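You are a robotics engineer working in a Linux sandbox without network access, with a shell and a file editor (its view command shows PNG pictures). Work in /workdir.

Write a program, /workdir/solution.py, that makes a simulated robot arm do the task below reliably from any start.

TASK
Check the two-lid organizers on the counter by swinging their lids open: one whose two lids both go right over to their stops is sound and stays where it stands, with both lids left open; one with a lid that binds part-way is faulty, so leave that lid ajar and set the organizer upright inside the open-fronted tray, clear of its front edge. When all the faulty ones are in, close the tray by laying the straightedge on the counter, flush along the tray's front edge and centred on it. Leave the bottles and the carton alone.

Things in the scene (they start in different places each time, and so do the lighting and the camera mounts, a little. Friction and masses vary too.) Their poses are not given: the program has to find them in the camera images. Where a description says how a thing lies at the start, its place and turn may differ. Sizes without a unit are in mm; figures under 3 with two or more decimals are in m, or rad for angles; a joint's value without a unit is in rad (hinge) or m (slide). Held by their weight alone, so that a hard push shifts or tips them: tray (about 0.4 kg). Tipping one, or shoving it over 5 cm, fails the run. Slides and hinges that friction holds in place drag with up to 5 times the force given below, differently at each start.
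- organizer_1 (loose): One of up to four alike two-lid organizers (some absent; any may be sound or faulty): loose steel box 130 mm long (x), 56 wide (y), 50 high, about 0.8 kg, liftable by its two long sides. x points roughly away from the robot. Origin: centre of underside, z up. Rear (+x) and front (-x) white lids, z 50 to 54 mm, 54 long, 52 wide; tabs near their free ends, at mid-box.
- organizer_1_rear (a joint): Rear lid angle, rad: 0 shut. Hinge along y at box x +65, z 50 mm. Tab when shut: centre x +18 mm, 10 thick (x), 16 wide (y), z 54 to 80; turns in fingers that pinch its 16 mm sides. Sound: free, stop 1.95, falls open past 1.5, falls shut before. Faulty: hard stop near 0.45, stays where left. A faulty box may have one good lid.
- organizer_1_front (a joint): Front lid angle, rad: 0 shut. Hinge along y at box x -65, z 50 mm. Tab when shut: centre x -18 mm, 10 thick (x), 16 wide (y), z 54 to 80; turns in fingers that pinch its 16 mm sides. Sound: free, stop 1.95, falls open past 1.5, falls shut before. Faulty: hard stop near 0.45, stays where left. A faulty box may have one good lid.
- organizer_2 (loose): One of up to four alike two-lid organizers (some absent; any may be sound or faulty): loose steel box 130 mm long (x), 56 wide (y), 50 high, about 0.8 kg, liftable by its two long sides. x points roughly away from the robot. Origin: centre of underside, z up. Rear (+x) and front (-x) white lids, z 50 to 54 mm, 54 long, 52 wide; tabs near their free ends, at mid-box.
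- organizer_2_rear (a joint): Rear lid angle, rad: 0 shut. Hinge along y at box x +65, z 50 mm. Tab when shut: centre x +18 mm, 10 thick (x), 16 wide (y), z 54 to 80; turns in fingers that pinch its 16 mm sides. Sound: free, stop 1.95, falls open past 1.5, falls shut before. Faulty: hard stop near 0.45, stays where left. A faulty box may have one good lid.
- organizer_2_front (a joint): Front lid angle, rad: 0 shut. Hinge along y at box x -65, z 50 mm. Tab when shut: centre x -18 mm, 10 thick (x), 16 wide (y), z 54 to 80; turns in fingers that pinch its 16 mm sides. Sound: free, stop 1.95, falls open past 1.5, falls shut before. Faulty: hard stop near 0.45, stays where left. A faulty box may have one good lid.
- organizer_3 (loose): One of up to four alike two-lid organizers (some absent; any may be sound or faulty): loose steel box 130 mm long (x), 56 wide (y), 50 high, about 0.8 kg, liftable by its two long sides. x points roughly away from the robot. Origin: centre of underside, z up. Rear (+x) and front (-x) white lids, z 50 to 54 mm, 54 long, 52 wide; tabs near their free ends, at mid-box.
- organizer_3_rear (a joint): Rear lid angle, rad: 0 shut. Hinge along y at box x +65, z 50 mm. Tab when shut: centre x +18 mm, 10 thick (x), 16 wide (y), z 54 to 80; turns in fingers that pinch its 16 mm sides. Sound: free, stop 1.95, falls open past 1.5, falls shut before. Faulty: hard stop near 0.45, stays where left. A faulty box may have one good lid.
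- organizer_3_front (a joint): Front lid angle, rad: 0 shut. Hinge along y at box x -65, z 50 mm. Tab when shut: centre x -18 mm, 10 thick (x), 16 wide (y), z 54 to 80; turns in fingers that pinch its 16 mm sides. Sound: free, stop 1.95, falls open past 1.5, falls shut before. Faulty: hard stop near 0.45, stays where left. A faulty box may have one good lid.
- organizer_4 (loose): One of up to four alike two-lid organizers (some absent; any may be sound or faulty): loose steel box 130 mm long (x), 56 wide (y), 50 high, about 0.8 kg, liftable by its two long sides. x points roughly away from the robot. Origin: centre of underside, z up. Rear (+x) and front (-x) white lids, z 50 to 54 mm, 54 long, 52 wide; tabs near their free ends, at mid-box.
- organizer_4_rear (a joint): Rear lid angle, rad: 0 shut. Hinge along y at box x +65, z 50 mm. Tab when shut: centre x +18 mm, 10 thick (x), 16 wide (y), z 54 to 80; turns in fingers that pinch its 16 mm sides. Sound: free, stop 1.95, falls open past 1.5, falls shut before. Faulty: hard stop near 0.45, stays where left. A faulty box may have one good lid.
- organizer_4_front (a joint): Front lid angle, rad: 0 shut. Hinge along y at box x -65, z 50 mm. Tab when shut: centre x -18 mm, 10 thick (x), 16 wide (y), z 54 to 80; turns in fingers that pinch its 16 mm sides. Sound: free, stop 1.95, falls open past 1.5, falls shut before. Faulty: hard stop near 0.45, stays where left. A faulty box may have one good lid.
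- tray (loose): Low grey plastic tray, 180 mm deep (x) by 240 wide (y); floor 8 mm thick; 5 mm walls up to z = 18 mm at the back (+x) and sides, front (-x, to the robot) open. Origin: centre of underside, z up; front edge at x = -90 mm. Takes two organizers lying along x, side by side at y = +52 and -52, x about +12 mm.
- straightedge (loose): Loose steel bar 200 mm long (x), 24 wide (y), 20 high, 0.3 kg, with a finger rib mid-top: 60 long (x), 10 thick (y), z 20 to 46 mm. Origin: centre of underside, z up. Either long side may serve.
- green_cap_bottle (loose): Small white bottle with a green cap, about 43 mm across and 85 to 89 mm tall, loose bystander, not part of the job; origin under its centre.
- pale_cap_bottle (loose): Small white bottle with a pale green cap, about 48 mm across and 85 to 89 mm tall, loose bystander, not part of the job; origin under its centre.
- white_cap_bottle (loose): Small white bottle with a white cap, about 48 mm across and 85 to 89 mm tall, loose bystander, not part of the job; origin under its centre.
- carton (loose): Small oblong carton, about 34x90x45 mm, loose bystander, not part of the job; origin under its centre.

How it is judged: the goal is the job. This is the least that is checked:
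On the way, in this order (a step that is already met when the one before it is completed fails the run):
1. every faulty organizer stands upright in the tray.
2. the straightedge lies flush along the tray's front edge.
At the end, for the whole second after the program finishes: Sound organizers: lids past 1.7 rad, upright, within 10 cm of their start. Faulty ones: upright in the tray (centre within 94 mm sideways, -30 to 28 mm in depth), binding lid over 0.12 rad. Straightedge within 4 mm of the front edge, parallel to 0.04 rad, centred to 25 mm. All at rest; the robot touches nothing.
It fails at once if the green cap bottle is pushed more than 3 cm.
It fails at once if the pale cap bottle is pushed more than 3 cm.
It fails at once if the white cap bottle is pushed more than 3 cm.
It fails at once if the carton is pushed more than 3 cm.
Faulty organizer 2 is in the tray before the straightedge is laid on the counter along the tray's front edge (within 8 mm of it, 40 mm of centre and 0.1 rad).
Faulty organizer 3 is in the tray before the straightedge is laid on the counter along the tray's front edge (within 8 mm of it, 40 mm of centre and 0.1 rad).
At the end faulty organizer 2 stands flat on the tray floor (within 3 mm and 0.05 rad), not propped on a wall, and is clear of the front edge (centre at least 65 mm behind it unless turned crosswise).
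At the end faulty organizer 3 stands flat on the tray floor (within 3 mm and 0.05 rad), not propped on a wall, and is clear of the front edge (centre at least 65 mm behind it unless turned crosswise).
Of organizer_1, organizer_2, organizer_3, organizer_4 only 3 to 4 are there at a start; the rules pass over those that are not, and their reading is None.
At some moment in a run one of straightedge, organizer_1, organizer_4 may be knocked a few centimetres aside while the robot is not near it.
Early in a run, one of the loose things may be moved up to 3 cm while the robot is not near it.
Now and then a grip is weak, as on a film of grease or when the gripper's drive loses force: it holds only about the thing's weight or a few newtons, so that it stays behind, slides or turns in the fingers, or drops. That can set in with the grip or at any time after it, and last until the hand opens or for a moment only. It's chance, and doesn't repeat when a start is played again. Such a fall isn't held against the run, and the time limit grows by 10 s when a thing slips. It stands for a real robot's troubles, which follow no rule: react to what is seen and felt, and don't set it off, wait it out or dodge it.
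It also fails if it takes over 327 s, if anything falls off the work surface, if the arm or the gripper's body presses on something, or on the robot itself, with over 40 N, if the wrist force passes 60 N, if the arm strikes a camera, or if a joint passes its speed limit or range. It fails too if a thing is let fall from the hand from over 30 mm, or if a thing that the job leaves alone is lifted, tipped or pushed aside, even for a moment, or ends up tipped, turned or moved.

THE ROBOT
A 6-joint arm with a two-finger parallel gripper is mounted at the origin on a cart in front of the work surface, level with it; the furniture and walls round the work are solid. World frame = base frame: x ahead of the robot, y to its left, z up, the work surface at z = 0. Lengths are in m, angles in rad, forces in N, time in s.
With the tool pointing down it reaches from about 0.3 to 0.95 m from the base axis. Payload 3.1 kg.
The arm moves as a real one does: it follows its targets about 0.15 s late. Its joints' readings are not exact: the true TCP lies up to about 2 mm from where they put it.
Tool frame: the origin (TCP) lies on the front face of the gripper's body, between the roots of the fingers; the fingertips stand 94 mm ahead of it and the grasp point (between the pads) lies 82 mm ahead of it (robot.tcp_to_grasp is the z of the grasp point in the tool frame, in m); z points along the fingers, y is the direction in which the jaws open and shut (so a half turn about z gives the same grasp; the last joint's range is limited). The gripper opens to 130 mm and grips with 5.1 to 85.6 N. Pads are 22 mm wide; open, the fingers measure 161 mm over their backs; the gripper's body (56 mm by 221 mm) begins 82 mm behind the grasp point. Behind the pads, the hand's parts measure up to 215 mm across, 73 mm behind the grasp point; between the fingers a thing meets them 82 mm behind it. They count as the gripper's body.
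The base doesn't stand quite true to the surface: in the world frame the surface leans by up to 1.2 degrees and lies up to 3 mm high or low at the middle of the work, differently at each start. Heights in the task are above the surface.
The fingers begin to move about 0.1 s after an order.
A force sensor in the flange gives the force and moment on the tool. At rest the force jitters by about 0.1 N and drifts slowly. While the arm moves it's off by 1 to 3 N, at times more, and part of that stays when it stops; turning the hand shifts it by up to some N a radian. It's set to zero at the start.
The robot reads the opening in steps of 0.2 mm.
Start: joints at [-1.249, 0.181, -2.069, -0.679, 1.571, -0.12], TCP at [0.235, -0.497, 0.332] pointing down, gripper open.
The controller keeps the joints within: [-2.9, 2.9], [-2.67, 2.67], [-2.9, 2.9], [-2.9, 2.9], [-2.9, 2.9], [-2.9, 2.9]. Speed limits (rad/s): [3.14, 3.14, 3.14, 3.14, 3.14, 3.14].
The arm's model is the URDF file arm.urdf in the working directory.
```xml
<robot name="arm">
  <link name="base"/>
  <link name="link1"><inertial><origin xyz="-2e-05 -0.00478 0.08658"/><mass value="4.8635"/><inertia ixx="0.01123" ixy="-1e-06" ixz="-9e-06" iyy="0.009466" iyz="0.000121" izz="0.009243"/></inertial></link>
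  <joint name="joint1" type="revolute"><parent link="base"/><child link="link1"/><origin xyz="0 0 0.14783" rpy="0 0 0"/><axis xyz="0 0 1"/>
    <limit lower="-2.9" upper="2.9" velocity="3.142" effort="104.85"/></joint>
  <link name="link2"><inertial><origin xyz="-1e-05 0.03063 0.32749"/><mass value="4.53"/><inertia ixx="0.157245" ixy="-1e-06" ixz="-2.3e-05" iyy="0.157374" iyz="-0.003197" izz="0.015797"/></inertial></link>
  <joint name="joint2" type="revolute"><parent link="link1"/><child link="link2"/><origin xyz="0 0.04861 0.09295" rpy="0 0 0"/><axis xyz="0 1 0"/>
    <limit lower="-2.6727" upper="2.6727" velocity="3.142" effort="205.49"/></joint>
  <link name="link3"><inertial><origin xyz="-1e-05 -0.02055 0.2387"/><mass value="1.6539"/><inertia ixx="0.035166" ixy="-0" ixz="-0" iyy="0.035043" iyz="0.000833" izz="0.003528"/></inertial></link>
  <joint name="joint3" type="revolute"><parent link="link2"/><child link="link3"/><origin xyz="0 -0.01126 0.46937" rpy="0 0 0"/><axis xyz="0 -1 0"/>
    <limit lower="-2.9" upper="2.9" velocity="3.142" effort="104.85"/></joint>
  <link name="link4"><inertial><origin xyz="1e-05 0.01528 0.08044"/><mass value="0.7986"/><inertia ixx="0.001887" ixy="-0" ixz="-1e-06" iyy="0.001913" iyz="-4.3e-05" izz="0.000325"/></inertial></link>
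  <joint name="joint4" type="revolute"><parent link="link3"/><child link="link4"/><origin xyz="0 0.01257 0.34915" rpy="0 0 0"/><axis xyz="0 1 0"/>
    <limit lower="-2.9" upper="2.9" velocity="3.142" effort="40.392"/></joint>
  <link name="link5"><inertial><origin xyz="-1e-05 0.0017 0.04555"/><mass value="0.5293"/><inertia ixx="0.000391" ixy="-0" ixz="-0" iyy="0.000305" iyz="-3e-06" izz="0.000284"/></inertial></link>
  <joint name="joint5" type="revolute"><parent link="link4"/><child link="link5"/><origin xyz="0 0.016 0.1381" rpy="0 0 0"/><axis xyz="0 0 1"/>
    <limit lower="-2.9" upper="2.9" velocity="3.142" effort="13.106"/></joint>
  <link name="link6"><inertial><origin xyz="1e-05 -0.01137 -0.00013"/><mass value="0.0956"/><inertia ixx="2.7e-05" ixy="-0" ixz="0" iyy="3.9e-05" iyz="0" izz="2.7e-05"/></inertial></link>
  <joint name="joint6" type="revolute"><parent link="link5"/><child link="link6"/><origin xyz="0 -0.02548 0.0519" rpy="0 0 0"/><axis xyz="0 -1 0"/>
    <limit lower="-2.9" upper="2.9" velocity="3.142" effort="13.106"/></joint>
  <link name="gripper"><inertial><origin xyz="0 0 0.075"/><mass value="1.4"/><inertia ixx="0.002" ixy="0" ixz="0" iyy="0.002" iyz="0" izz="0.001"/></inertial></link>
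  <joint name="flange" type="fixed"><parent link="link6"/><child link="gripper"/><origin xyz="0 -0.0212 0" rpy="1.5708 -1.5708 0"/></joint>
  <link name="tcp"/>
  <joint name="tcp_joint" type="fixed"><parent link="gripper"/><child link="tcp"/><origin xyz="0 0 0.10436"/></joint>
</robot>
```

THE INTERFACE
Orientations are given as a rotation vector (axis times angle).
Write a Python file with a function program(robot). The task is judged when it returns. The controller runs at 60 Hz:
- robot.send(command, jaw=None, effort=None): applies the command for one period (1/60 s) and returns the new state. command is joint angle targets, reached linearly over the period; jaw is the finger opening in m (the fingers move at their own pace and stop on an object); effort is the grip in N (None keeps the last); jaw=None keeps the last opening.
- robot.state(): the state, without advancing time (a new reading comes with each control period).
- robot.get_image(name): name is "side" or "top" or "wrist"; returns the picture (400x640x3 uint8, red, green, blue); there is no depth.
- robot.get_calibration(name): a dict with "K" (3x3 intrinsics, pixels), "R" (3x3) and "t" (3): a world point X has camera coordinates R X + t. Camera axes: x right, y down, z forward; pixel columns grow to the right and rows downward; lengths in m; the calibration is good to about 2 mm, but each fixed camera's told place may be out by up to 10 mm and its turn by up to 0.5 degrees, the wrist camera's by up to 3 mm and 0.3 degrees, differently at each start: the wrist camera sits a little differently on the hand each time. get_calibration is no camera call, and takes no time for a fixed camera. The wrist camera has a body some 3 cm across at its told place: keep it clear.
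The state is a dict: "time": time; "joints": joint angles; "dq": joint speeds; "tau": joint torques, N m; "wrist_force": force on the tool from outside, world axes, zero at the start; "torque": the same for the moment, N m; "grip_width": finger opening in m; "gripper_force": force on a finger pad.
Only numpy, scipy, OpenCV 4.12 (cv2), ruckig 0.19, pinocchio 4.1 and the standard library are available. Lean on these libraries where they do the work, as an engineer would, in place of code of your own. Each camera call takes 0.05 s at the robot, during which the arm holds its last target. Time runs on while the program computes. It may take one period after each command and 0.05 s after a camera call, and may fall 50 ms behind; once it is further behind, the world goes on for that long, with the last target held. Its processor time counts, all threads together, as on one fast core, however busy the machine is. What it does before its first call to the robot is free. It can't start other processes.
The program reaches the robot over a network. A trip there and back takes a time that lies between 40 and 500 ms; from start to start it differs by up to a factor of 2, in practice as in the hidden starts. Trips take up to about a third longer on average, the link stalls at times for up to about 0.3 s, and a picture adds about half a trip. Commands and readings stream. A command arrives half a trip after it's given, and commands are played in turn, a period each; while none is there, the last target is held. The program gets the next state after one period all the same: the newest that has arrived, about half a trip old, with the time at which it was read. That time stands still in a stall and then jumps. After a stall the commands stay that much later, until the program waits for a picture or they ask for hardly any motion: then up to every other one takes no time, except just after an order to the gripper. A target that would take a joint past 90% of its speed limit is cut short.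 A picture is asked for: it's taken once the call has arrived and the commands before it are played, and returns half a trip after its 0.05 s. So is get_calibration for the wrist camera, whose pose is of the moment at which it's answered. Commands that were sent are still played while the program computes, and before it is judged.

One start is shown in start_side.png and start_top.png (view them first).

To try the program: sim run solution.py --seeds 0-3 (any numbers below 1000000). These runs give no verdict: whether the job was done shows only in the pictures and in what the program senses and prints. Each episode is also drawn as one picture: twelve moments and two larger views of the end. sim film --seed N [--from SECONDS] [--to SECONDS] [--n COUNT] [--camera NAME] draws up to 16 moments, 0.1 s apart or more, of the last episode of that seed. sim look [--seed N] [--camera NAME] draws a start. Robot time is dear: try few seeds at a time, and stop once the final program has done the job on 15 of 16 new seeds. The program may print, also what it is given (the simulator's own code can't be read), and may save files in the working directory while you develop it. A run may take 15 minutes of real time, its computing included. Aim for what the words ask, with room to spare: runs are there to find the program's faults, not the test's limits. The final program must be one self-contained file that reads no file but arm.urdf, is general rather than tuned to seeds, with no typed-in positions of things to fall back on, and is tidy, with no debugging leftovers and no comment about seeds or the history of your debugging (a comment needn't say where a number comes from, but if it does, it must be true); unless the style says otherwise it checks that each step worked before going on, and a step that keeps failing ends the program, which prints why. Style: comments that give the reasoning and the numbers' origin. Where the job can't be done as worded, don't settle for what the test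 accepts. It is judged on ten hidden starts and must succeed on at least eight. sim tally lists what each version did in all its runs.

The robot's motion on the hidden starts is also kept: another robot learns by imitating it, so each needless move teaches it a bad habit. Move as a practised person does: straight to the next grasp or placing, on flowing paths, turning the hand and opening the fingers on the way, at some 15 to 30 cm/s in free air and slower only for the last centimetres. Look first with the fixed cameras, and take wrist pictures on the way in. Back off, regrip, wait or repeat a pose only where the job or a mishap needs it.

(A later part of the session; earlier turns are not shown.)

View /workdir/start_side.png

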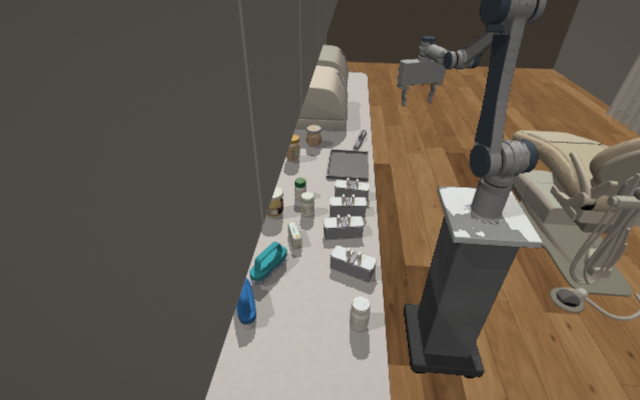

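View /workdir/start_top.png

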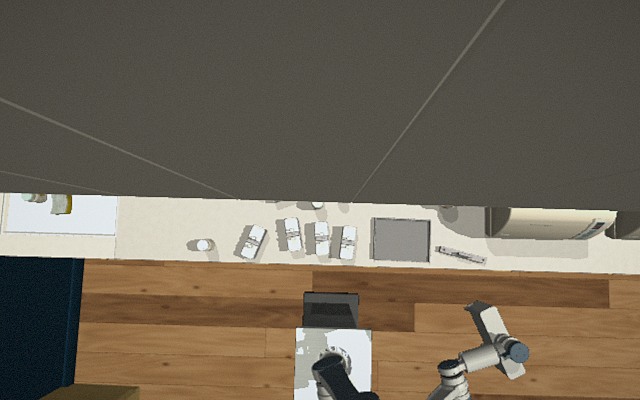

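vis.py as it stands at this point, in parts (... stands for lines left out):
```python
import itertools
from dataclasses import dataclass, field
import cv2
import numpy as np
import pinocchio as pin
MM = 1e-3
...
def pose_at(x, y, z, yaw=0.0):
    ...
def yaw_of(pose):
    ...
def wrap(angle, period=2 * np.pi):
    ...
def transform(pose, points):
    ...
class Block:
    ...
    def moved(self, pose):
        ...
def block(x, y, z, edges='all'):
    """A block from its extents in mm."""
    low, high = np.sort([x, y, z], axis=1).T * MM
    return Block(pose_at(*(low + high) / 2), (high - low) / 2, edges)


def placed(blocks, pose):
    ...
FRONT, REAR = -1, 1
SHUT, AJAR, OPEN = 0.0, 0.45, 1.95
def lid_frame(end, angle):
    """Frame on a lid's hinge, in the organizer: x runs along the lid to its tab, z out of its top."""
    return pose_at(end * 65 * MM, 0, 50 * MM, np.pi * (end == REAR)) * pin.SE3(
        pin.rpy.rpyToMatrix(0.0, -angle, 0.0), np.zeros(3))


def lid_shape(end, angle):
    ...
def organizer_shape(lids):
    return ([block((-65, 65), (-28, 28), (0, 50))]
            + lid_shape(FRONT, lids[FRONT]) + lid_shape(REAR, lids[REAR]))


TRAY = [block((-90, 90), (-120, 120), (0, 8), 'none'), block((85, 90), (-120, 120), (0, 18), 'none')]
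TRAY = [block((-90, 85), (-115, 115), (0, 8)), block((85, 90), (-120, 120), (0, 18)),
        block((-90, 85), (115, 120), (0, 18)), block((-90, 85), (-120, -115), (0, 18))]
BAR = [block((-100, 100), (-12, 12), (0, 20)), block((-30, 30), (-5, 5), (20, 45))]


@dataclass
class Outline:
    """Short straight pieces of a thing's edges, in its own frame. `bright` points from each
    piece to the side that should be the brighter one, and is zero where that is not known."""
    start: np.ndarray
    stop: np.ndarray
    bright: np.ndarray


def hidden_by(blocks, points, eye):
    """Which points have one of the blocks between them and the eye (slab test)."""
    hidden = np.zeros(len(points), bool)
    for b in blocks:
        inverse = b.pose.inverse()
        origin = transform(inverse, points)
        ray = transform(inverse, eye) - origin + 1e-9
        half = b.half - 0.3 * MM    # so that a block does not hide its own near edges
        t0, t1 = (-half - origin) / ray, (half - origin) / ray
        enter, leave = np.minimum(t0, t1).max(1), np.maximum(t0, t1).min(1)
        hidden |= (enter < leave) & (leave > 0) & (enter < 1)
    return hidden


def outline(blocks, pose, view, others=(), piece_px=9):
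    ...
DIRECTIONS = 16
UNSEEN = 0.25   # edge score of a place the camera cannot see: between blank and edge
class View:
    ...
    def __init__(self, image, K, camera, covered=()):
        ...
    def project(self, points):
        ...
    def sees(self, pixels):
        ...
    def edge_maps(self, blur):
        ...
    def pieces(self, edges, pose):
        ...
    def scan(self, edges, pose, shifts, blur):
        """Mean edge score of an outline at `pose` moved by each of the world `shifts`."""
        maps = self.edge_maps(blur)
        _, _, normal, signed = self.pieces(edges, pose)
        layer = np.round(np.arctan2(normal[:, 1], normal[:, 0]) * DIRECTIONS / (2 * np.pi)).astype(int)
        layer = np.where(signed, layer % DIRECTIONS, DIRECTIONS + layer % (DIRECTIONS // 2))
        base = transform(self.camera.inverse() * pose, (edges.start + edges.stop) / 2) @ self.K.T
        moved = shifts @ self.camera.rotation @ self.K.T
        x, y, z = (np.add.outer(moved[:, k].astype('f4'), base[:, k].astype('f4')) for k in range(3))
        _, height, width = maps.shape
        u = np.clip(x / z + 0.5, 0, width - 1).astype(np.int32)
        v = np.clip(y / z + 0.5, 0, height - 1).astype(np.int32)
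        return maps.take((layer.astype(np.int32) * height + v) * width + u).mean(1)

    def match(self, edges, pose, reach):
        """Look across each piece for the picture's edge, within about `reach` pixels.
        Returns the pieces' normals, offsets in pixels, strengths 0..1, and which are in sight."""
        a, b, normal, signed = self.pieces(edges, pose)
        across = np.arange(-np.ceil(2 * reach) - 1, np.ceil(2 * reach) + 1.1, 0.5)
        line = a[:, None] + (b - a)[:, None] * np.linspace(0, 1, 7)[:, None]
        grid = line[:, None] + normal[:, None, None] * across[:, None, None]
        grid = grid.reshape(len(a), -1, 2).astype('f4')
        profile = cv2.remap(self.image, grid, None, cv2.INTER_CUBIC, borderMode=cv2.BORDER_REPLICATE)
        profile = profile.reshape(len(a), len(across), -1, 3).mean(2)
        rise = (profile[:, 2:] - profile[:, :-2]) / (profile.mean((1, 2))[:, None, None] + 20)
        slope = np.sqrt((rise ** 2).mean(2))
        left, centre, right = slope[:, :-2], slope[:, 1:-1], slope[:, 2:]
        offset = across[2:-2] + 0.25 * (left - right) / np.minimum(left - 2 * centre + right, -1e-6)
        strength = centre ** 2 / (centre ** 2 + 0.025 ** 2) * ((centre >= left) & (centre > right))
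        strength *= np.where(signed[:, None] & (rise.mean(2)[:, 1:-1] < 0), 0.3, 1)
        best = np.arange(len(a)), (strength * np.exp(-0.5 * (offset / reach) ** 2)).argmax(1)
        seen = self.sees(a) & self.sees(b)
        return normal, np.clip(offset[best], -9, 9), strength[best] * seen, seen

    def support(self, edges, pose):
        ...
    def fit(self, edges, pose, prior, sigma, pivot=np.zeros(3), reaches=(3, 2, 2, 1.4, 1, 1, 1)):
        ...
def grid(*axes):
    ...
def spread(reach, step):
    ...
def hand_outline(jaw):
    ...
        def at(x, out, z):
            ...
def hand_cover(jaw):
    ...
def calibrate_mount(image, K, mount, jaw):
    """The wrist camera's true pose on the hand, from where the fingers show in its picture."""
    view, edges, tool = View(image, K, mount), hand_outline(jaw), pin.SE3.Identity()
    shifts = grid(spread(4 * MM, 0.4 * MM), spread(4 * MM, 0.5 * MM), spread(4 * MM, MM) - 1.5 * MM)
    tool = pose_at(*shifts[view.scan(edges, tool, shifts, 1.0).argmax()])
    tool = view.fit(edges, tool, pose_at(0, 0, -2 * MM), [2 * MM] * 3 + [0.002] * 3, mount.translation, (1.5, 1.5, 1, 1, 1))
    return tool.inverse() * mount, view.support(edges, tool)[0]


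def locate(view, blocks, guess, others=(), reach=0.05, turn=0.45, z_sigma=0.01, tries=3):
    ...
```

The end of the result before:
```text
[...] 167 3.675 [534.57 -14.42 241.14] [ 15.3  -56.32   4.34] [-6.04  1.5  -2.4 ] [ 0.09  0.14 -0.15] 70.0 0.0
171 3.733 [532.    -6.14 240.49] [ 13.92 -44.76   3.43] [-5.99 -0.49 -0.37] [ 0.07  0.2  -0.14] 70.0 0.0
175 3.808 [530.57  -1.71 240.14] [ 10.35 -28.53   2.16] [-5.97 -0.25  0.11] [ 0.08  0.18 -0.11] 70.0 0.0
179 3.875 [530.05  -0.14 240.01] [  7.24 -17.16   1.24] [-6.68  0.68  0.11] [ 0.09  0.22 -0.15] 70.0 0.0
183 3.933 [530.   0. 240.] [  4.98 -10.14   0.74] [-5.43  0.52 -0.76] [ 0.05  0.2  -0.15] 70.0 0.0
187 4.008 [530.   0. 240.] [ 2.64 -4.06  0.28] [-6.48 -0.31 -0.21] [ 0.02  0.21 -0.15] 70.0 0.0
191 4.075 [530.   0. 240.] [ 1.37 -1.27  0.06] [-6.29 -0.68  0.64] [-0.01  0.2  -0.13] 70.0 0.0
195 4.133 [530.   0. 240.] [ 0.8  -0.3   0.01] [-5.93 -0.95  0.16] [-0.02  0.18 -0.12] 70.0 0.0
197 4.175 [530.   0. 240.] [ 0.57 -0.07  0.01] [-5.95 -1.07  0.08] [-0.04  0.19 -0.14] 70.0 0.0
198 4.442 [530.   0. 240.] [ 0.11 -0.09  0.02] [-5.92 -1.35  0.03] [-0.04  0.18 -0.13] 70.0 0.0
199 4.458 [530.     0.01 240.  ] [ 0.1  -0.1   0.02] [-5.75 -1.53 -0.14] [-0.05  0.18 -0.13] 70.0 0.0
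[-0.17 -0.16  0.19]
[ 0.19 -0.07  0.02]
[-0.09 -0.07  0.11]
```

```bash
cd /workdir; cat > solution.py <<'E'
"""Check the two-lid organizers, set the faulty ones in the tray and close it with the straightedge.

Seeing: every thing is a few cuboids whose edges are matched to the pictures. The fixed cameras
say roughly where things are; a wrist picture on the way in to each grasp or placing says exactly.
Testing a lid: its tab is pinched lightly and led round the hinge; a binding lid is felt at the wrist.
Checking: after each step a wrist picture shows what came of it, and what is missing is done again.

Lengths are in m, except where multiplied by MM. Sizes of things are those of the task's text
unless a comment says otherwise. A hand pose is (x, y, z, yaw) of the grasp point, fingers down.
"""
import itertools
from dataclasses import dataclass, field

import cv2
import numpy as np
import pinocchio as pin
import ruckig
from scipy.ndimage import maximum_filter

MM = 1e-3
DT = 1 / 60


class Failed(Exception):
    """A step that cannot be done; it ends the program."""


def pose_at(x, y, z, yaw=0.0):
    return pin.SE3(pin.rpy.rpyToMatrix(0.0, 0.0, float(yaw)), np.array([x, y, z], float))


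def yaw_of(pose):
    return np.arctan2(pose.rotation[1, 0], pose.rotation[0, 0])


def lean_of(pose):
    return np.arccos(min(pose.rotation[2, 2], 1.0))


def wrap(angle, period=2 * np.pi):
    return (angle + period / 2) % period - period / 2


def transform(pose, points):
    return np.asarray(points) @ pose.rotation.T + pose.translation


def grid(*axes):
    return np.stack(np.meshgrid(*axes, indexing='ij'), -1).reshape(-1, len(axes))


def spread(reach, step):
    return np.arange(-round(reach / step), round(reach / step) + 1) * step


# ---------------------------------------------------------------------------------- shapes

@dataclass
class Block:
    """A cuboid of a thing. A plate is so thin that only its top face's edges are looked for."""
    pose: pin.SE3
    half: np.ndarray
    plate: bool = False

    def corners(self):
        return transform(self.pose, grid(*[(-h, h) for h in self.half]))


def block(x, y, z, plate=False):
    """A block from its extents in mm."""
    low, high = np.array([x, y, z]).T * MM
    return Block(pose_at(*(low + high) / 2), (high - low) / 2, plate)


def placed(blocks, pose):
    return [Block(pose * b.pose, b.half, b.plate) for b in blocks]


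FRONT, REAR = -1, 1
SHUT, BINDS_AT, OPEN = 0.0, 0.45, 1.95


def lid_frame(end, angle):
    """Frame on a lid's hinge, in the organizer: x runs along the lid to its tab, z out of its top."""
    hinge = pose_at(end * 65 * MM, 0, 50 * MM, np.pi * (end == REAR))
    return hinge * pin.SE3(pin.rpy.rpyToMatrix(0.0, -float(angle), 0.0), np.zeros(3))


def lid_shape(end, angle):
    # As wrist pictures show it: the hinge barrel stands 2.5 mm proud, the tab's corners are rounded.
    return placed([block((-2.5, 54.8), (-26, 26), (0, 4), plate=angle < 1),
                   block((42.3, 51.7), (-7.7, 7.7), (4, 29.5))], lid_frame(end, angle))


# The strip between the lids was measured in wrist pictures too.
ORGANIZER = [block((-65, 65), (-28, 28), (0, 50)), block((-8, 8), (-25, 25), (50, 53), plate=True)]
TRAY = [block((-90, 85), (-115, 115), (0, 8)), block((85, 90), (-120, 120), (0, 18)),
        block((-90, 85), (115, 120), (0, 18)), block((-90, 85), (-120, -115), (0, 18))]
STRAIGHTEDGE = [block((-100, 100), (-12, 12), (0, 20)), block((-30, 30), (-5, 5), (20, 45.5))]


@dataclass(eq=False)
class Thing:
    name: str
    body: list
    pose: pin.SE3 = None
    lids: dict = field(default_factory=dict)    # angle of each lid, by its end

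    def shape(self):
        return self.body + [b for end, angle in self.lids.items() for b in lid_shape(end, angle)]


@dataclass
class Outline:
    """Short straight pieces of a thing's edges, in its own frame. `bright` points from each
    piece to the side that should be the brighter one, and is zero where that is not known."""
    start: np.ndarray
    stop: np.ndarray
    bright: np.ndarray


def hidden_by(blocks, points, eye):
    """Which points have one of the blocks between them and the eye (slab test)."""
    if not blocks:
        return np.zeros(len(points), bool)
    rotations = np.array([b.pose.rotation for b in blocks])
    centres = np.array([b.pose.translation for b in blocks])[:, None]
    half = np.array([b.half for b in blocks])[:, None] - 0.3 * MM    # spares a block's own near edges
    origin, ray = (points - centres) @ rotations, (eye - points) @ rotations + 1e-9
    t0, t1 = (-half - origin) / ray, (half - origin) / ray
    enter, leave = np.minimum(t0, t1).max(2), np.maximum(t0, t1).min(2)
    return ((enter < leave) & (leave > 0) & (enter < 1)).any(0)


def outline(blocks, pose, view, others=(), piece_px=9):
    """The edges of a thing at `pose` that face the view; `others` are world blocks that may hide them."""
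    eye = pose.actInv(view.camera.translation)
    step = piece_px * np.linalg.norm(eye) / view.K[0, 0]
    start, stop, bright = [], [], []
    for b in blocks:
        axes, centre = b.pose.rotation.T, b.pose.translation
        local_eye, rise = b.pose.actInv(eye), (pose.rotation @ axes.T)[2]
        for k, si, sj in itertools.product(range(3), (-1, 1), (-1, 1)):
            i, j = (k + 1) % 3, (k + 2) % 3
            faces = [(s * rise[n], -t * axes[m]) for n, s, m, t in ((i, si, j, sj), (j, sj, i, si))
                     if s * local_eye[n] > b.half[n]]
            if not faces or (b.plate and (2, 1) not in ((i, si), (j, sj))):
                continue
            # Light comes from above: a face that looks up is brighter than an upright one next
            # to it, and an upright face is darker than what shows beyond it.
            up, inward = max(faces, key=lambda face: face[0])
            side = inward * (len(faces) == 2 or b.plate) if up > 0.7 else -inward * (len(faces) == 1)
            count = max(1, round(2 * b.half[k] / step))
            along = (np.arange(count + 1) * 2 / count - 1) * 0.95 * b.half[k]
            ends = centre + si * b.half[i] * axes[i] + sj * b.half[j] * axes[j] + along[:, None] * axes[k]
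            start.append(ends[:-1])
            stop.append(ends[1:])
            bright += [side] * count
    start, stop, bright = np.vstack(start), np.vstack(stop), np.array(bright)
    middle = (start + stop) / 2
    span = view.project(transform(pose, stop)) - view.project(transform(pose, start))
    keep = (np.linalg.norm(span, axis=1) > 0.25 * piece_px) & ~hidden_by(blocks, middle, eye)
    keep &= ~hidden_by(others, transform(pose, middle), view.camera.translation)
    return Outline(start[keep], stop[keep], bright[keep])


def hand_outline(jaw):
    """The open hand's silhouette in the tool frame. The figures (mm) were fitted to wrist
    pictures at three openings, with the fingertips held near their stated 94 mm."""
    half = jaw / MM / 2
    lines = [((22.3, -half / 2, 0), (22.3, half / 2, 0), 6)]
    for side in (-1, 1):
        back, pad = ([(x, side * (half + out), z) for x, out, z in corners] for corners in (
            [(10.8, 2, 93.8), (10.8, 10.1, 93.8), (10.8, 10.1, 65.3), (10.8, 17.3, 45.9), (10.8, 17.3, 36)],
            [(9.9, 0.4, 93.8), (-9.9, 0.4, 93.8), (-9.9, 0.4, 76)]))
        lines += [*zip(back, back[1:], (2, 3, 4, 2)), *zip(pad, pad[1:], (3, 2))]
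    ends = [(np.array(a) + np.outer(np.linspace(0.1, 0.9, n + 1), np.subtract(b, a))) * MM for a, b, n in lines]
    start, stop = np.vstack([e[:-1] for e in ends]), np.vstack([e[1:] for e in ends])
    return Outline(start, stop, np.zeros_like(start))


def hand_cover(jaw):
    """Convex point sets in the tool frame that cover the hand's body and fingers in a wrist picture."""
    fingers = [grid((-11, 12), side * (jaw / MM / 2 + np.array(outs)), zs) * MM for side in (-1, 1)
               for outs, zs in (((-1, 11), (95, 60)), ((0, 18), (55, 10)))]
    return [grid((26, -60), (-140, 140), (0,)) * MM] + fingers


# ---------------------------------------------------------------------------------- pictures

DIRECTIONS = 16
UNSEEN = 0.25    # edge score of a place that the camera cannot see: between blank and edge


class View:
    """A picture with its camera's pose. `covered` are convex point sets that block the sight."""

    def __init__(self, image, K, camera, covered=()):
        self.K, self.camera = np.asarray(K), camera
        self.image = image.astype(np.float32)
        self.valid = np.zeros(image.shape[:2], np.uint8)
        self.valid[2:-2, 2:-2] = 1
        for points in covered:
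            cv2.fillConvexPoly(self.valid, cv2.convexHull(self.project(points).astype(np.int32)), 0)
        self.valid = cv2.erode(self.valid, np.ones((3, 3), np.uint8))
        self._maps = {}

    def project(self, points):
        p = transform(self.camera.inverse(), points) @ self.K.T
        return p[..., :2] / p[..., 2:]

    def sees(self, pixels):
        u, v = np.round(pixels).astype(int).T
        height, width = self.valid.shape
        return self.valid[np.clip(v, 0, height - 1), np.clip(u, 0, width - 1)] > 0

    def edge_maps(self, blur):
        """Scores 0..1 for an edge that brightens in each direction, then for edges of either sign.
        Gradients of the logarithm keep an edge as strong in the hand's shadow as in the light."""
        if blur not in self._maps:
            log = np.log(cv2.cvtColor(self.image, cv2.COLOR_RGB2GRAY) + 20)
            gx, gy = (cv2.Sobel(log, cv2.CV_32F, *d, scale=1 / 8) for d in ((1, 0), (0, 1)))
            half, blind, signed = DIRECTIONS // 2, self.valid == 0, []
            for angle in np.arange(DIRECTIONS) * np.pi / half:
                c, s = float(np.cos(angle)), float(np.sin(angle))
                g = np.maximum(c * gx + s * gy - 1.5 * np.abs(c * gy - s * gx) - 0.003, 0)
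                g = cv2.GaussianBlur(g / (g + 0.015), (0, 0), blur) * (0.6 + 0.4 * blur)
                g[blind] = UNSEEN
                signed.append(g)
            either = [np.maximum(a, b) for a, b in zip(signed[:half], signed[half:])]
            self._maps[blur] = np.array([cv2.addWeighted(g, 0.7, either[k % half], 0.3, 0)
                                         for k, g in enumerate(signed)] + either)
        return self._maps[blur]

    def pieces(self, edges, pose):
        """Pixel ends and normals of an outline; normals point to the bright side if it is known."""
        a, b = self.project(transform(pose, edges.start)), self.project(transform(pose, edges.stop))
        normal = (b - a)[:, ::-1] * [-1, 1]
        normal /= np.linalg.norm(normal, axis=1, keepdims=True)
        toward = self.project(transform(pose, edges.start + MM * edges.bright)) - a
        normal[(toward * normal).sum(1) < 0] *= -1
        return a, b, normal, edges.bright.any(1)

    def scan(self, edges, pose, shifts, blur):
        """Mean edge score of an outline at `pose` moved by each of the world `shifts`."""
        maps = self.edge_maps(blur)
        _, _, normal, signed = self.pieces(edges, pose)
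        layer = np.round(np.arctan2(normal[:, 1], normal[:, 0]) * DIRECTIONS / (2 * np.pi)).astype(np.int32)
        layer = np.where(signed, layer % DIRECTIONS, DIRECTIONS + layer % (DIRECTIONS // 2))
        base = transform(self.camera.inverse() * pose, (edges.start + edges.stop) / 2) @ self.K.T
        moved = shifts @ self.camera.rotation @ self.K.T
        x, y, z = (np.add.outer(moved[:, k].astype('f4'), base[:, k].astype('f4')) for k in range(3))
        _, height, width = maps.shape
        u = np.clip(x / z + 0.5, 0, width - 1).astype(np.int32)
        v = np.clip(y / z + 0.5, 0, height - 1).astype(np.int32)
        return maps.take((layer * height + v) * width + u).sum(1) / max(len(layer), 1)

    def match(self, edges, pose, reach):
        """Look across each piece for the picture's edge, within about `reach` pixels.
        Returns the pieces' normals, offsets in pixels, strengths 0..1, and which are in sight."""
        a, b, normal, signed = self.pieces(edges, pose)
        across = spread(np.ceil(2 * reach) + 1, 0.5)
        line = a[:, None] + (b - a)[:, None] * np.linspace(0, 1, 7)[:, None]
        samples = (line[:, None] + normal[:, None, None] * across[:, None, None]).reshape(len(a), -1, 2)
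        profile = cv2.remap(self.image, samples.astype('f4'), None, cv2.INTER_CUBIC,
                            borderMode=cv2.BORDER_REPLICATE).reshape(len(a), len(across), -1, 3).mean(2)
        rise = (profile[:, 2:] - profile[:, :-2]) / (profile.mean((1, 2))[:, None, None] + 20)
        slope = np.sqrt((rise ** 2).mean(2))
        left, centre, right = slope[:, :-2], slope[:, 1:-1], slope[:, 2:]
        offset = across[2:-2] + 0.25 * (left - right) / np.minimum(left - 2 * centre + right, -1e-6)
        strength = centre ** 2 / (centre ** 2 + 0.025 ** 2) * ((centre >= left) & (centre > right))
        strength *= np.where(signed[:, None] & (rise.mean(2)[:, 1:-1] < 0), 0.3, 1)
        best = np.arange(len(a)), (strength * np.exp(-0.5 * (offset / reach) ** 2)).argmax(1)
        seen = self.sees(a) & self.sees(b)
        return normal, np.clip(offset[best], -9, 9), strength[best] * seen, seen

    def support(self, edges, pose):
        """How much of an outline lies on the picture's edges, 0..1. Pieces out of sight count
        as blank once they are more than half, so that a glimpse is not taken for a find."""
        if not len(edges.start):
            return 0.0
        _, offset, strength, seen = self.match(edges, pose, 1.0)
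        return (strength * np.exp(-0.5 * offset ** 2)).sum() / max(seen.sum(), len(seen) / 2)

    def fit(self, edges, pose, prior, sigma, reaches, pivot=np.zeros(3)):
        """Pull an outline onto the picture's edges (robust Gauss-Newton, a step for each reach).
        `sigma` says how far the thing's point `pivot` may shift from `prior`, and how far it may turn."""
        if not len(edges.start):
            return pose
        stiffness = np.diag(1 / np.square(sigma))
        for reach in reaches:
            normal, offset, strength, _ = self.match(edges, pose, reach)
            points = transform(pose, (edges.start + edges.stop) / 2)
            pixels, centre = self.project(points), pose.act(pivot)
            pull = np.column_stack([((self.project(points + 1e-5 * axis) - pixels) * normal).sum(1) / 1e-5
                                    for axis in np.eye(3)])
            J = np.hstack([pull, np.cross(points - centre, pull)])
            weight = strength / (1 + (offset / (0.7 * reach)) ** 2) ** 2 / 0.7 ** 2
            off = np.r_[centre - prior.act(pivot), pin.log3(pose.rotation @ prior.rotation.T)]
            step = np.linalg.solve(J.T @ (weight[:, None] * J) + stiffness,
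                                   J.T @ (weight * offset) - stiffness @ off)
            rotation = pin.exp3(step[3:]) @ pose.rotation
            pose = pin.SE3(rotation, centre + step[:3] - rotation @ pivot)
        return pose


def camera_pose(calibration):
    return pin.SE3(np.array(calibration['R']), np.array(calibration['t'])).inverse()


def calibrate_mount(image, K, mount, jaw):
    """The wrist camera's true pose on the hand, from where the fingers show in its picture.
    The told pose is up to 3 mm out, which is too much for pinching a tab without shoving the box."""
    view, edges = View(image, K, mount), hand_outline(jaw)
    usual = pose_at(0, 0, -2 * MM)    # on average the fingers showed 2 mm nearer than told
    shifts = grid(spread(4 * MM, 0.4 * MM), spread(4 * MM, 0.5 * MM), spread(4 * MM, MM))
    tool = pose_at(*shifts[view.scan(edges, usual, shifts, 1.0).argmax()]) * usual
    tool = view.fit(edges, tool, usual, [2 * MM] * 3 + [0.002] * 3, (1.5, 1.5, 1, 1, 1), mount.translation)
    return (tool if view.support(edges, tool) > 0.6 else usual).inverse() * mount


SURVEY_STEP = 6 * MM
SURVEY_X = np.arange(0.40, 0.76, SURVEY_STEP)    # the stretch of counter that the arm can work on
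SURVEY_Y = np.arange(-0.62, 0.62, SURVEY_STEP)


def survey(views, blocks, yaws, count, taken=()):
    """The `count` likeliest (score, pose) of a shape anywhere on the counter, clear of the `taken`
    footprints. The first view leads; the others may disagree with it by their calibration errors."""
    scores = np.zeros((len(views), len(yaws), len(SURVEY_X), len(SURVEY_Y)), 'f4')
    for columns in np.array_split(np.arange(len(SURVEY_Y)), 4):    # the visible faces change along y
        centre = np.array([SURVEY_X.mean(), SURVEY_Y[columns].mean(), 0])
        shifts = grid(SURVEY_X, SURVEY_Y[columns], [0.0]) - centre
        for (v, view), (k, yaw) in itertools.product(enumerate(views), enumerate(yaws)):
            pose = pose_at(*centre, yaw)
            blur = 0.8 if np.linalg.norm(view.camera.translation - centre) > 0.6 else 2.0
            found = view.scan(outline(blocks, pose, view, piece_px=7), pose, shifts, blur)
            scores[v, k][:, columns] = found.reshape(len(SURVEY_X), -1)
    slack = 4    # cells; 10 mm and 0.5 degrees of a camera's error make about 24 mm on the counter
    total = scores[0] + maximum_filter(scores[1:], (1, 1, 2 * slack + 1, 2 * slack + 1)).sum(0)
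    cells = grid(SURVEY_X, SURVEY_Y, [0.0])

    def rule_out(pose, half):
        total[:, (np.abs(transform(pose.inverse(), cells)[:, :2]) < half).all(1).reshape(total.shape[1:])] = 0

    for footprint in taken:
        rule_out(*footprint)
    result = []
    for _ in range(count):
        k, i, j = np.unravel_index(total.argmax(), total.shape)
        rows, columns = slice(max(i - slack, 0), i + slack + 1), slice(max(j - slack, 0), j + slack + 1)
        second = scores[1, k, rows, columns]
        m, n = np.unravel_index(second.argmax(), second.shape)
        pose = pose_at((SURVEY_X[i] + SURVEY_X[rows][m]) / 2, (SURVEY_Y[j] + SURVEY_Y[columns][n]) / 2, 0, yaws[k])
        result.append((total[k, i, j], pose))
        rule_out(pose, (0.11, 0.055))
    return result


class Counter:
    """The leaning work surface, learnt from the heights at which things are seen to stand."""

    def __init__(self):
        self.information = np.diag(1 / np.square([3 * MM, 0.012, 0.012]))    # the task's bounds, as spreads
        self.evidence = np.zeros(3)

    @staticmethod
    def _row(x, y):
        return np.array([1, x - SURVEY_X.mean(), y])

    def add(self, point):
        row, noise = self._row(*point[:2]), 1.5 * MM
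        self.information += np.outer(row, row) / noise ** 2
        self.evidence += row * point[2] / noise ** 2

    def rest(self, pose, height=0.0):
        """The pose of a thing standing level, `height` above the counter, at the place and turn of `pose`."""
        plane = np.linalg.solve(self.information, self.evidence)
        x, y, _ = pose.translation
        lean = pin.exp3(np.array([plane[2], -plane[1], 0.0]))
        return pin.SE3(lean @ pose_at(0, 0, 0, yaw_of(pose)).rotation,
                       np.array([x, y, self._row(x, y) @ plane + height]))


def locate(view, thing, guess, others, reach, turn, lean=0.008):
    """Search a picture for a thing within `reach` and `turn` of `guess`; returns (support, pose)."""
    blocks = thing.shape()
    hiding = [b for other in others for b in placed(other.shape(), other.pose)]
    shifts = grid(spread(reach, 3 * MM), spread(reach, 3 * MM), [0.0])
    for other in others:    # two things alike cannot stand in one place
        if other.body is thing.body:
            apart = np.abs(transform(other.pose.inverse(), guess.translation + shifts))
            shifts = shifts[(apart[:, 0] > 0.09) | (apart[:, 1] > 0.04) | (np.abs(shifts).max(1) < MM)]
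    peaks = []
    for angle in spread(turn, 4.5 * MM / max(np.linalg.norm(b.half[:2]) for b in blocks)):
        pose = guess * pose_at(0, 0, 0, angle)
        scores = view.scan(outline(blocks, pose, view), pose, shifts, 2.0)
        peaks.append((scores.max(), pose_at(*shifts[scores.argmax()]) * pose))
    found = []
    for _, start in sorted(peaks, key=lambda peak: -peak[0])[:2]:
        edges = outline(blocks, start, view, hiding)
        ray = start.translation - view.camera.translation
        # Thin parallel edges make false fits a few mm nearer or farther, so start at three depths.
        for rise in (-5 * MM, 0, 5 * MM):
            pose = view.fit(edges, pose_at(*ray * rise / ray[2]) * start, start,
                            [1, 1, 0.01, lean, lean, 1], (2.5, 2, 1.4, 1, 1, 1))
            found.append((view.support(edges, pose), pose))
    return max(found, key=lambda fit: fit[0])


def lid_angle(view, box, end):
    """The angle at which a lid's edges best match the picture: shut, ajar or at its stop."""
    angles = [*np.arange(0, 0.61, 0.075), OPEN]
    body = placed(box.body, box.pose)
    supports = [view.support(outline(lid_shape(end, angle), box.pose, view, body, piece_px=7), box.pose)
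                for angle in angles]
    print('   lid', end, np.round(supports, 2))  #DEV
    return angles[int(np.argmax(supports))]


# ---------------------------------------------------------------------------------- the arm

FAST, SLOW, CREEP = 0.27, 0.06, 0.015    # m/s: in free air, over the last centimetres, into contact
ACCELERATION, JERK = 0.9, 6.0
TURN_RADIUS = 0.17    # a turn counts as a path of this radius, which keeps it under 1.6 rad/s


@dataclass
class Leg:
    """A straight stretch of a move. It sets off while the one before is braking, by the share `blend`."""
    goal: np.ndarray
    speed: float = FAST
    blend: float = 1.0


def hand_pose(frame, x=0.0, y=0.0, z=0.0, turn=0.0):
    """The hand pose at a point of a thing's frame, turned with the thing."""
    return np.append(frame.act(np.array([x, y, z])), yaw_of(frame) + turn)


def raised(pose, height):
    return pose + [0, 0, height, 0]


def rest_to_rest(length, speed):
    """Share of a path covered at each period, and the number of periods that speeding up takes."""
    request, trajectory = ruckig.InputParameter(1), ruckig.Trajectory(1)
    request.target_position = [length]
    request.max_velocity, request.max_acceleration, request.max_jerk = [speed], [ACCELERATION], [JERK]
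    ruckig.Ruckig(1).calculate(request, trajectory)
    samples = [trajectory.at_time(t) for t in np.arange(DT, trajectory.duration + DT, DT)]
    share, rate = (np.array([s[k][0] for s in samples]) for k in (0, 1))
    return share / length, int(np.argmax(rate > 0.97 * rate.max())) + 1


class Arm:
    """Moves the hand, always pointing down, and takes its pictures."""

    def __init__(self, robot):
        self.robot, self.state = robot, robot.state()
        self.model = pin.buildModelFromUrdf('arm.urdf')
        self.data, self.tcp = self.model.createData(), self.model.getFrameId('tcp')
        self.q = np.array(self.state['joints'])
        self.target = self.measured()
        self.jaw = self.effort = None
        calibration = robot.get_calibration('wrist')
        image = robot.get_image('wrist')
        self.K = calibration['K']
        told = self.tool(self.q).inverse() * camera_pose(calibration)
        self.mount = calibrate_mount(image, self.K, told, self.state['grip_width'])
        self.first_view = self.view_of(image)

    def tool(self, q):
        pin.framesForwardKinematics(self.model, self.data, np.asarray(q))
        return self.data.oMf[self.tcp].copy()

    def measured(self):
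        return hand_pose(self.tool(self.state['joints']), z=self.robot.tcp_to_grasp)

    def force(self):
        return np.array(self.state['wrist_force'])

    def send(self, pose):
        """Command a hand pose for one period; Newton steps from the last joints keep the arm's posture."""
        x, y, z, yaw = pose
        goal = pose_at(x, y, z + self.robot.tcp_to_grasp, yaw) * pin.SE3(np.diag([1.0, -1, -1]), np.zeros(3))
        for _ in range(3):
            error = pin.log6(self.tool(self.q).actInv(goal)).vector
            self.q = self.q + np.linalg.solve(pin.computeFrameJacobian(self.model, self.data, self.q, self.tcp), error)
        self.target = np.array(pose)
        self.state = self.robot.send(self.q, jaw=self.jaw, effort=self.effort)

    def hold(self, seconds, until=lambda: False):
        for _ in range(round(seconds / DT)):
            if until():
                return True
            self.send(self.target)
        return until()

    def move(self, *legs, until=lambda: False):
        """Run the legs as one flowing path by adding up their overlapping motions.
        If `until` comes true on the way, brake and return True."""
        origin, parts, end, ramp = self.target, [], 0, 0
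        for leg in legs:
            step = leg.goal - origin
            length = max(np.linalg.norm(step[:3]), TURN_RADIUS * abs(step[3]))
            if length > 0.1 * MM:
                share, new_ramp = rest_to_rest(length, leg.speed)
                begin = end - round(leg.blend * min(ramp, new_ramp))
                parts.append((begin, share, step))
                origin, end, ramp = leg.goal, begin + len(share), new_ramp
        path = np.tile(self.target, (end, 1))
        for begin, share, step in parts:
            path[begin:] += np.outer(np.pad(share, (0, end - begin - len(share)), 'edge'), step)
        for pose in path:
            rate = pose - self.target
            self.send(pose)
            if until():
                periods = int(np.linalg.norm(rate[:3]) / DT ** 2 / (2 * ACCELERATION))
                for k in range(periods, 0, -1):
                    self.send(self.target + rate * k / (periods + 1))
                return True
        return False

    def settle(self, until=lambda: False):
        """Wait for the readings to catch up with the last command; True if `until` comes true first."""
        self.hold(1.0, lambda: until() or np.linalg.norm((self.measured() - self.target)[:3]) < 0.4 * MM)
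        return until()

    def grip(self, width, effort):
        """Close on something `width` wide; True if it is there."""
        self.jaw, self.effort = max(width - 12 * MM, 0.0), effort
        self.hold(1.5, lambda: self.state['grip_width'] < width + 1.5 * MM
                  and (self.state['gripper_force'] > 0.6 * effort or not self.holds(width)))
        return self.holds(width)

    def holds(self, width):
        return self.state['grip_width'] > width - 4 * MM

    def release(self, jaw):
        self.jaw = jaw
        self.hold(0.2)    # the fingers start 0.1 s after the order, and the arm lags too

    def view_of(self, image):
        self.state = self.robot.state()
        tool = self.tool(self.state['joints'])
        return View(image, self.K, tool * self.mount,
                    [transform(tool, part) for part in hand_cover(self.state['grip_width'])])

    def look(self):
        self.hold(0.25)    # the lagging arm comes to rest, so that the joints read after the picture hold for it
        return self.view_of(self.robot.get_image('wrist'))


# ---------------------------------------------------------------------------------- the job

FOUND = 0.55              # support from which a thing counts as seen
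HOVER = 0.155             # grasp point's height for travel and pictures; open lids reach 104 mm, bottles 89
TRIES = 4

TAB_WIDTH, TAB_JAW, TAB_EFFORT = 16 * MM, 30 * MM, 6.0
TAB_PIVOT = np.array([47, 0, 22.5]) * MM    # in the lid's frame: the middle of the pads' hold on the tab
TAB_RISE = 3.5 * MM       # grasp point above that pivot: the fingers' corners then clear the lid by 4 mm
PAST_BIND, FEEL_TO, LET_GO_AT = 0.62, 0.76, 1.88
BIND_FORCE = 3.0

BOX_WIDTH, BOX_JAW, BOX_GRASP, BOX_EFFORT = 56 * MM, 66 * MM, 38 * MM, 22.0
RIB_WIDTH, RIB_JAW, RIB_GRASP, RIB_EFFORT = 10 * MM, 28 * MM, 38 * MM, 20.0
TRAY_FLOOR, TRAY_FRONT, SLOT_X, SLOT_Y = 8 * MM, -90 * MM, 11 * MM, 56 * MM
FLUSH_X = TRAY_FRONT - 12 * MM


def overhang(first, second):
    """Area by which the open lids of one organizer would stand over another, or over its finger room."""
    def rectangle(box, xs, y):
        corners = transform(box.pose, grid(xs, (-y, y), (0,)) * MM)[:, :2] / MM
        return cv2.convexHull(corners.astype('f4'))
    lids = [rectangle(first, (-92, 92), 28), rectangle(first, (-114, 114), 10)]
    room = [rectangle(second, (-65, 65), 30), rectangle(second, (-15, 15), 52)]
    return sum(cv2.intersectConvexConvex(a, b)[0] for a, b in itertools.product(lids, room))


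class Job:
    def __init__(self, robot):
        self.fixed = [View(robot.get_image(name), calibration['K'], camera_pose(calibration))
                      for name in ('side', 'top') for calibration in [robot.get_calibration(name)]]
        self.arm, self.counter = Arm(robot), Counter()
        self.tray = Thing('tray', TRAY)
        self.bar = Thing('straightedge', STRAIGHTEDGE)
        self.boxes, self.in_tray = [], []

    # ------------------------------------------------------------------------------ finding things

    def survey(self):
        score, self.tray.pose = survey(self.fixed, TRAY, spread(0.3, 0.06), 1)[0]
        print('tray', score)  #DEV
        if score < 0.6:
            raise Failed('the fixed cameras show no tray')
        shut = {FRONT: SHUT, REAR: SHUT}
        found = survey(self.fixed, Thing('', ORGANIZER, lids=shut).shape(), spread(0.72, 0.12), 5,
                       [(self.tray.pose, (0.10, 0.13))])
        print('boxes', [(round(float(s), 2), np.round(hand_pose(p), 3)) for s, p in found])  #DEV
        self.boxes = [Thing(f'organizer {n + 1}', ORGANIZER, pose, dict(shut))
                      for n, (score, pose) in enumerate(found[:4]) if n < 3 or score > 0.58]
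        taken = [(self.tray.pose, (0.13, 0.14))] + [(box.pose, (0.10, 0.06)) for box in self.boxes]
        found = survey(self.fixed + [self.arm.first_view], STRAIGHTEDGE, np.arange(0, np.pi, 0.09), 3, taken)
        print('bar', [(round(float(s), 2), np.round(hand_pose(p), 3)) for s, p in found])  #DEV
        self.bar.pose = found[0][1]

    def order(self):
        """Work along the row, but never let open lids stand over an organizer still to be handled."""
        def cost(boxes):
            stops = [self.tray.pose.translation] + [box.pose.translation for box in boxes]
            travel = np.linalg.norm(np.diff(stops, axis=0), axis=1).sum()
            return travel + 0.01 * sum(overhang(a, b) for a, b in itertools.combinations(boxes, 2))
        return min(itertools.permutations(self.boxes), key=cost)

    def see(self, view, thing, reach, turn):
        """Update a thing's pose from a wrist picture; False if it does not show where expected."""
        others = [other for other in self.boxes + [self.bar] if other is not thing]
        height = TRAY_FLOOR * (thing in self.in_tray)
        support, pose = locate(view, thing, self.counter.rest(thing.pose, height), others, reach, turn)
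        print(f"  see {thing.name} t={self.arm.state['time']:.1f} sup {support:.2f}", np.round(hand_pose(pose) * 1000, 1), 'moved', np.round((hand_pose(pose) - hand_pose(self.counter.rest(thing.pose, height))) * 1000, 1))  #DEV
        LOG.append((view, thing.shape(), pose, thing.name))  #DEV
        if support < FOUND:
            return False
        self.counter.add(pose.translation - [0, 0, height])
        level = self.counter.rest(pose, height)
        thing.pose = view.fit(outline(thing.shape(), pose, view), pose, level,
                              [1, 1, 0.5 * MM, 0.005, 0.005, 1], (1.2, 1, 1))
        return True

    def hover(self, thing, x=-0.04, height=HOVER, yaw=None):
        """Where to stop over a thing: the camera sits 65 mm ahead of the fingers, which hide what is behind."""
        x0, y0, z0 = self.counter.rest(thing.pose).translation
        yaw = yaw_of(thing.pose) if yaw is None else yaw
        return hand_pose(pose_at(x0, y0, z0, yaw), x=x, z=height)

    def find(self, thing, reach, turn):
        view = self.arm.look()
        if not self.see(view, thing, reach, turn):
            raise Failed(f'{thing.name} is not to be seen')
        return view

    # ------------------------------------------------------------------------------ lids

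    def tab_pose(self, box, end, angle):
        return raised(hand_pose(box.pose, *lid_frame(end, angle).act(TAB_PIVOT)), TAB_RISE)

    def swing(self, box, end):
        """Lead the pinched tab round its hinge, and return the angle at which the lid is left."""
        arm = self.arm
        angles = np.arange(0, OPEN, 0.01)
        arc = np.array([self.tab_pose(box, end, angle)[:3] for angle in angles])
        tangents = np.gradient(arc, axis=0)
        tangents /= np.linalg.norm(tangents, axis=1, keepdims=True)
        start = box.lids[end]
        generator, now, out = ruckig.Ruckig(1, DT), ruckig.InputParameter(1), ruckig.OutputParameter(1)
        now.current_position, now.target_position = [start], [FEEL_TO]
        now.max_velocity, now.max_acceleration, now.max_jerk = [0.7], [8.0], [80.0]
        forces, bound_at = [arm.force()], None
        for _ in range(round(8 / DT)):
            done = generator.update(now, out) == ruckig.Result.Finished
            out.pass_to_input(now)
            arm.send(self.tab_pose(box, end, out.new_position[0]))
            k = np.linalg.norm(arc - arm.measured()[:3], axis=1).argmin()
            forces.append(arm.force())
            if angles[k] < start + 0.2:
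                unloaded = np.mean(forces[-8:], axis=0)
            drag = (unloaded - np.mean(forces[-4:], axis=0)) @ tangents[k]
            TRACE[-1].append((arm.state['time'], out.new_position[0], angles[k], drag, *(arm.force() - unloaded), arm.state['grip_width'], arm.state['gripper_force']))  #DEV
            if not arm.holds(TAB_WIDTH):
                return SHUT
            if bound_at is None and drag > BIND_FORCE:
                bound_at = angles[k]
                now.target_position, now.max_velocity = [min(bound_at, BINDS_AT) if bound_at < 0.8 else bound_at], [1.5]
            elif bound_at is None and angles[k] > PAST_BIND and now.target_position[0] == FEEL_TO:
                now.target_position, now.max_velocity = [LET_GO_AT], [2.4]
            elif done and now.target_position[0] != FEEL_TO:
                break
        return OPEN if out.new_position[0] > 1.6 else BINDS_AT

    def test_lids(self, box, ends):
        """Swing these lids in turn, and end where the camera sees the whole organizer."""
        arm, lift = self.arm, []
        for end in ends:
            tab = self.tab_pose(box, end, box.lids[end])
            arm.jaw = TAB_JAW
            arm.move(*lift, Leg(raised(tab, 0.05 if lift else 0.02), blend=0.6), Leg(tab, 0.1))
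            TRACE.append([])  #DEV
            if arm.grip(TAB_WIDTH, TAB_EFFORT):
                box.lids[end] = self.swing(box, end)
            print('  swing', end, box.lids[end])  #DEV
            arm.release(TAB_JAW)
            # Up and a little outward, as an open lid leans towards the fingers.
            clear = box.pose.actInv(arm.target[:3])
            lift = [Leg(hand_pose(box.pose, clear[0] + end * 5 * MM, 0, 0.135))]
        arm.move(*lift, Leg(self.hover(box, -0.055, 0.17)))

    def check(self, box):
        """Test both lids of an organizer; True if it is sound."""
        self.arm.jaw = TAB_JAW
        self.arm.move(Leg(self.hover(box)))
        self.find(box, 0.07, 0.5)
        ends = [REAR, FRONT]
        for _ in range(TRIES):
            self.test_lids(box, ends)
            view = self.find(box, 0.02, 0.15)
            box.lids = {end: lid_angle(view, box, end) for end in box.lids}
            print(box.name, box.lids)  #DEV
            ends = [end for end in (REAR, FRONT) if box.lids[end] < 0.25]
            if not ends:
                return all(angle == OPEN for angle in box.lids.values())
        raise Failed(f'a lid of {box.name} would not open')

    # ------------------------------------------------------------------------------ carrying

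    def set_down(self, goal, weight, approach):
        arm = self.arm
        hanging = arm.force()[2]

        def landed():
            return arm.force()[2] - hanging > weight
        TRACE.append([])  #DEV
        def landed():  #DEV
            TRACE[-1].append((arm.state['time'], arm.target[2] - goal[2], arm.measured()[2] - goal[2], *arm.force(), arm.state['grip_width'], arm.state['gripper_force']))  #DEV
            return arm.force()[2] - hanging > weight  #DEV
        touched = arm.move(*approach, Leg(raised(goal, 4 * MM), SLOW), Leg(raised(goal, -2 * MM), CREEP), until=landed)
        touched = touched or arm.settle(landed)
        print('  set down', touched, np.round((arm.measured() - goal) * 1000, 1))  #DEV
        if touched:
            arm.move(Leg(np.r_[arm.target[:2], arm.measured()[2], arm.target[3]], SLOW))

    def put_in_tray(self, box):
        arm = self.arm
        if len(self.in_tray) == 2:
            raise Failed('a third organizer is faulty, and the tray takes two')
        near = np.sign(self.tray.pose.actInv(box.pose.translation)[1])
        side = -np.sign(self.tray.pose.actInv(self.in_tray[0].pose.translation)[1]) if self.in_tray else -near
        grasp = hand_pose(box.pose, z=BOX_GRASP)
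        arm.jaw = BOX_JAW
        arm.move(Leg(raised(grasp, 0.075)), Leg(raised(grasp, 0.025)), Leg(grasp, SLOW))
        if not arm.grip(BOX_WIDTH, BOX_EFFORT):
            raise Failed('missed')
        over = hand_pose(self.counter.rest(self.tray.pose), SLOT_X, side * SLOT_Y, HOVER + 0.008)
        arm.move(Leg(raised(grasp, 0.125)), Leg(over, blend=0.8))
        box.pose = pose_at(*raised(arm.target, -BOX_GRASP))
        self.find(self.tray, 0.06, 0.25)
        goal = hand_pose(self.tray.pose, SLOT_X, side * SLOT_Y, TRAY_FLOOR + BOX_GRASP)
        self.set_down(goal, 7.0, [Leg(raised(goal, 0.1)), Leg(raised(goal, 0.02))])
        arm.release(BOX_JAW)
        box.pose = pose_at(*raised(goal, -BOX_GRASP))
        self.in_tray.append(box)
        arm.move(Leg(raised(goal, 0.1)), Leg(self.hover(box, -0.055, 0.18)))
        view = self.find(box, 0.02, 0.15)
        self.see(view, self.tray, 0.01, 0.05)
        print('  in tray', np.round(hand_pose(self.tray.pose.actInv(box.pose)) * 1000, 1))  #DEV

    def close_tray(self):
        arm, bar = self.arm, self.bar
        yaw = arm.target[3] + wrap(yaw_of(bar.pose) - arm.target[3], np.pi)
        arm.jaw = RIB_JAW
        arm.move(Leg(self.hover(bar, yaw=yaw)))
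        self.find(bar, 0.08, 0.5)
        yaw += wrap(yaw_of(bar.pose) - yaw, np.pi)
        grasp = np.append(bar.pose.act(np.array([0, 0, RIB_GRASP])), yaw)
        arm.move(Leg(raised(grasp, 0.03)), Leg(grasp, SLOW))
        if not arm.grip(RIB_WIDTH, RIB_EFFORT):
            raise Failed('missed')
        turn = np.copysign(np.pi / 2, yaw - yaw_of(self.tray.pose))
        jut = min(transform(self.tray.pose.inverse(), b.corners())[:, 0].min()
                  for box in self.in_tray for b in placed(box.shape(), box.pose)) if self.in_tray else 0
        out = max(TRAY_FRONT - jut + 8 * MM, 4 * MM)
        arm.move(Leg(raised(grasp, 0.12)), Leg(hand_pose(self.tray.pose, FLUSH_X - out, 0, HOVER, turn), blend=0.8))
        bar.pose = pose_at(*raised(arm.target, -RIB_GRASP))
        self.find(self.tray, 0.05, 0.2)

        def at(gap, height=0.0):
            return hand_pose(self.tray.pose, FLUSH_X - gap, 0, RIB_GRASP + height, turn)
        self.set_down(at(3 * MM), 3.0, [Leg(at(out, 0.045)), Leg(at(3 * MM, 0.015))])
        flush = at(-MM)
        flush[2] = arm.target[2]
        arm.move(Leg(flush, CREEP))
        arm.hold(0.1)
        arm.release(RIB_JAW)
        bar.pose = pose_at(*at(0, -RIB_GRASP))
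        arm.move(Leg(at(0, 0.09)), Leg(self.hover(bar, yaw=flush[3], height=0.17)))
        view = self.find(bar, 0.02, 0.15)
        self.see(view, self.tray, 0.01, 0.05)
        print('  bar', np.round(hand_pose(self.tray.pose.actInv(bar.pose)) * 1000, 1))  #DEV

    def run(self):
        self.survey()
        for box in self.order():
            if not self.check(box):
                self.put_in_tray(box)
        self.close_tray()


def program(robot):
    cv2.setNumThreads(1)    # processor time counts for all threads together
    try:
        Job(robot).run()
        print('done')
    except Failed as reason:
        print('stopped:', reason)
E
mv solution.py src.py
cat > tail.py <<'E'

LOG=[];TRACE=[]
_program=program
def program(robot):
    import pickle,glob,traceback
    np.set_printoptions(suppress=True,linewidth=200)
    class W:
        tcp_to_grasp=robot.tcp_to_grasp
        def __init__(s): s.L=[];s.I=[];s.C={}
        def state(s): return robot.state()
        def send(s,q,jaw=None,effort=None):
            r=robot.send(q,jaw=jaw,effort=effort); s.L.append((np.array(q),jaw,effort,r)); return r
        def get_image(s,n):
            im=robot.get_image(n); s.I.append((n,im,robot.state())); return im
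        def get_calibration(s,n):
            s.C[n]=robot.get_calibration(n); return s.C[n]
    w=W()
    try: _program(w)
    except Exception: traceback.print_exc(file=__import__('sys').stdout)
    w.get_image('side'); w.get_image('top')
    ser=lambda bs:[(b.pose.homogeneous,b.half,b.plate) for b in bs]
    V=[(v.image.astype(np.uint8),v.K,v.camera.homogeneous,v.valid,ser(bs),p.homogeneous,n) for v,bs,p,n in LOG]
    n='d/r%03d.pkl'%len(glob.glob('d/r*.pkl')); pickle.dump(dict(L=w.L,I=w.I,C=w.C,V=V,T=TRACE),open(n,'wb')); print(n)
E
cat > mk.sh <<'E'
cat src.py tail.py > dev.py; grep -v '#DEV' src.py > solution.py
E
sh mk.sh; sim run dev.py --seeds 0
```

```text
seed 0: ran (14.92 s, 1.62 s of it while the program computed)
  peaks (forces smoothed over 0.04 s; joint_speed as a share of its limit): {'wrist_N': 8.83, 'joint_speed': 0.23}
  printed:
    tray 0.9628734
    boxes [(0.87, array([0.493, 0.436, 0.   , 0.12 ])), (0.87, array([0.541, 0.028, 0.   , 0.   ])), (0.84, array([0.559, 0.301, 0.   , 0.48 ])), (0.84, array([0.523, 0.187, 0.   , 0.   ])), (0.42, array([ 0.667, -0.584,  0.   ,  0.   ]))]
    bar [(1.17, array([ 0.496, -0.494,  0.   ,  1.26 ])), (1.02, array([ 0.409, -0.002,  0.   ,  1.62 ])), (0.97, array([ 0.406, -0.173,  0.   ,  1.62 ]))]
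      see organizer 2 t=5.2 sup 0.77 [538.1  20.9  -0.4  13.7] moved [-2.9 -7.1 -0.4 13.7]
      swing 1 1.95
      swing -1 0.0
      see organizer 2 t=13.0 sup 0.34 [539.   20.6  -5.7   0.5] moved [ 0.9 -0.2 -5.4 -5.7]
    stopped: organizer 2 is not to be seen
    d/r000.pkl
seed 0 drawn, picture: /workdir/pics/film_10_0.png
1 run
```

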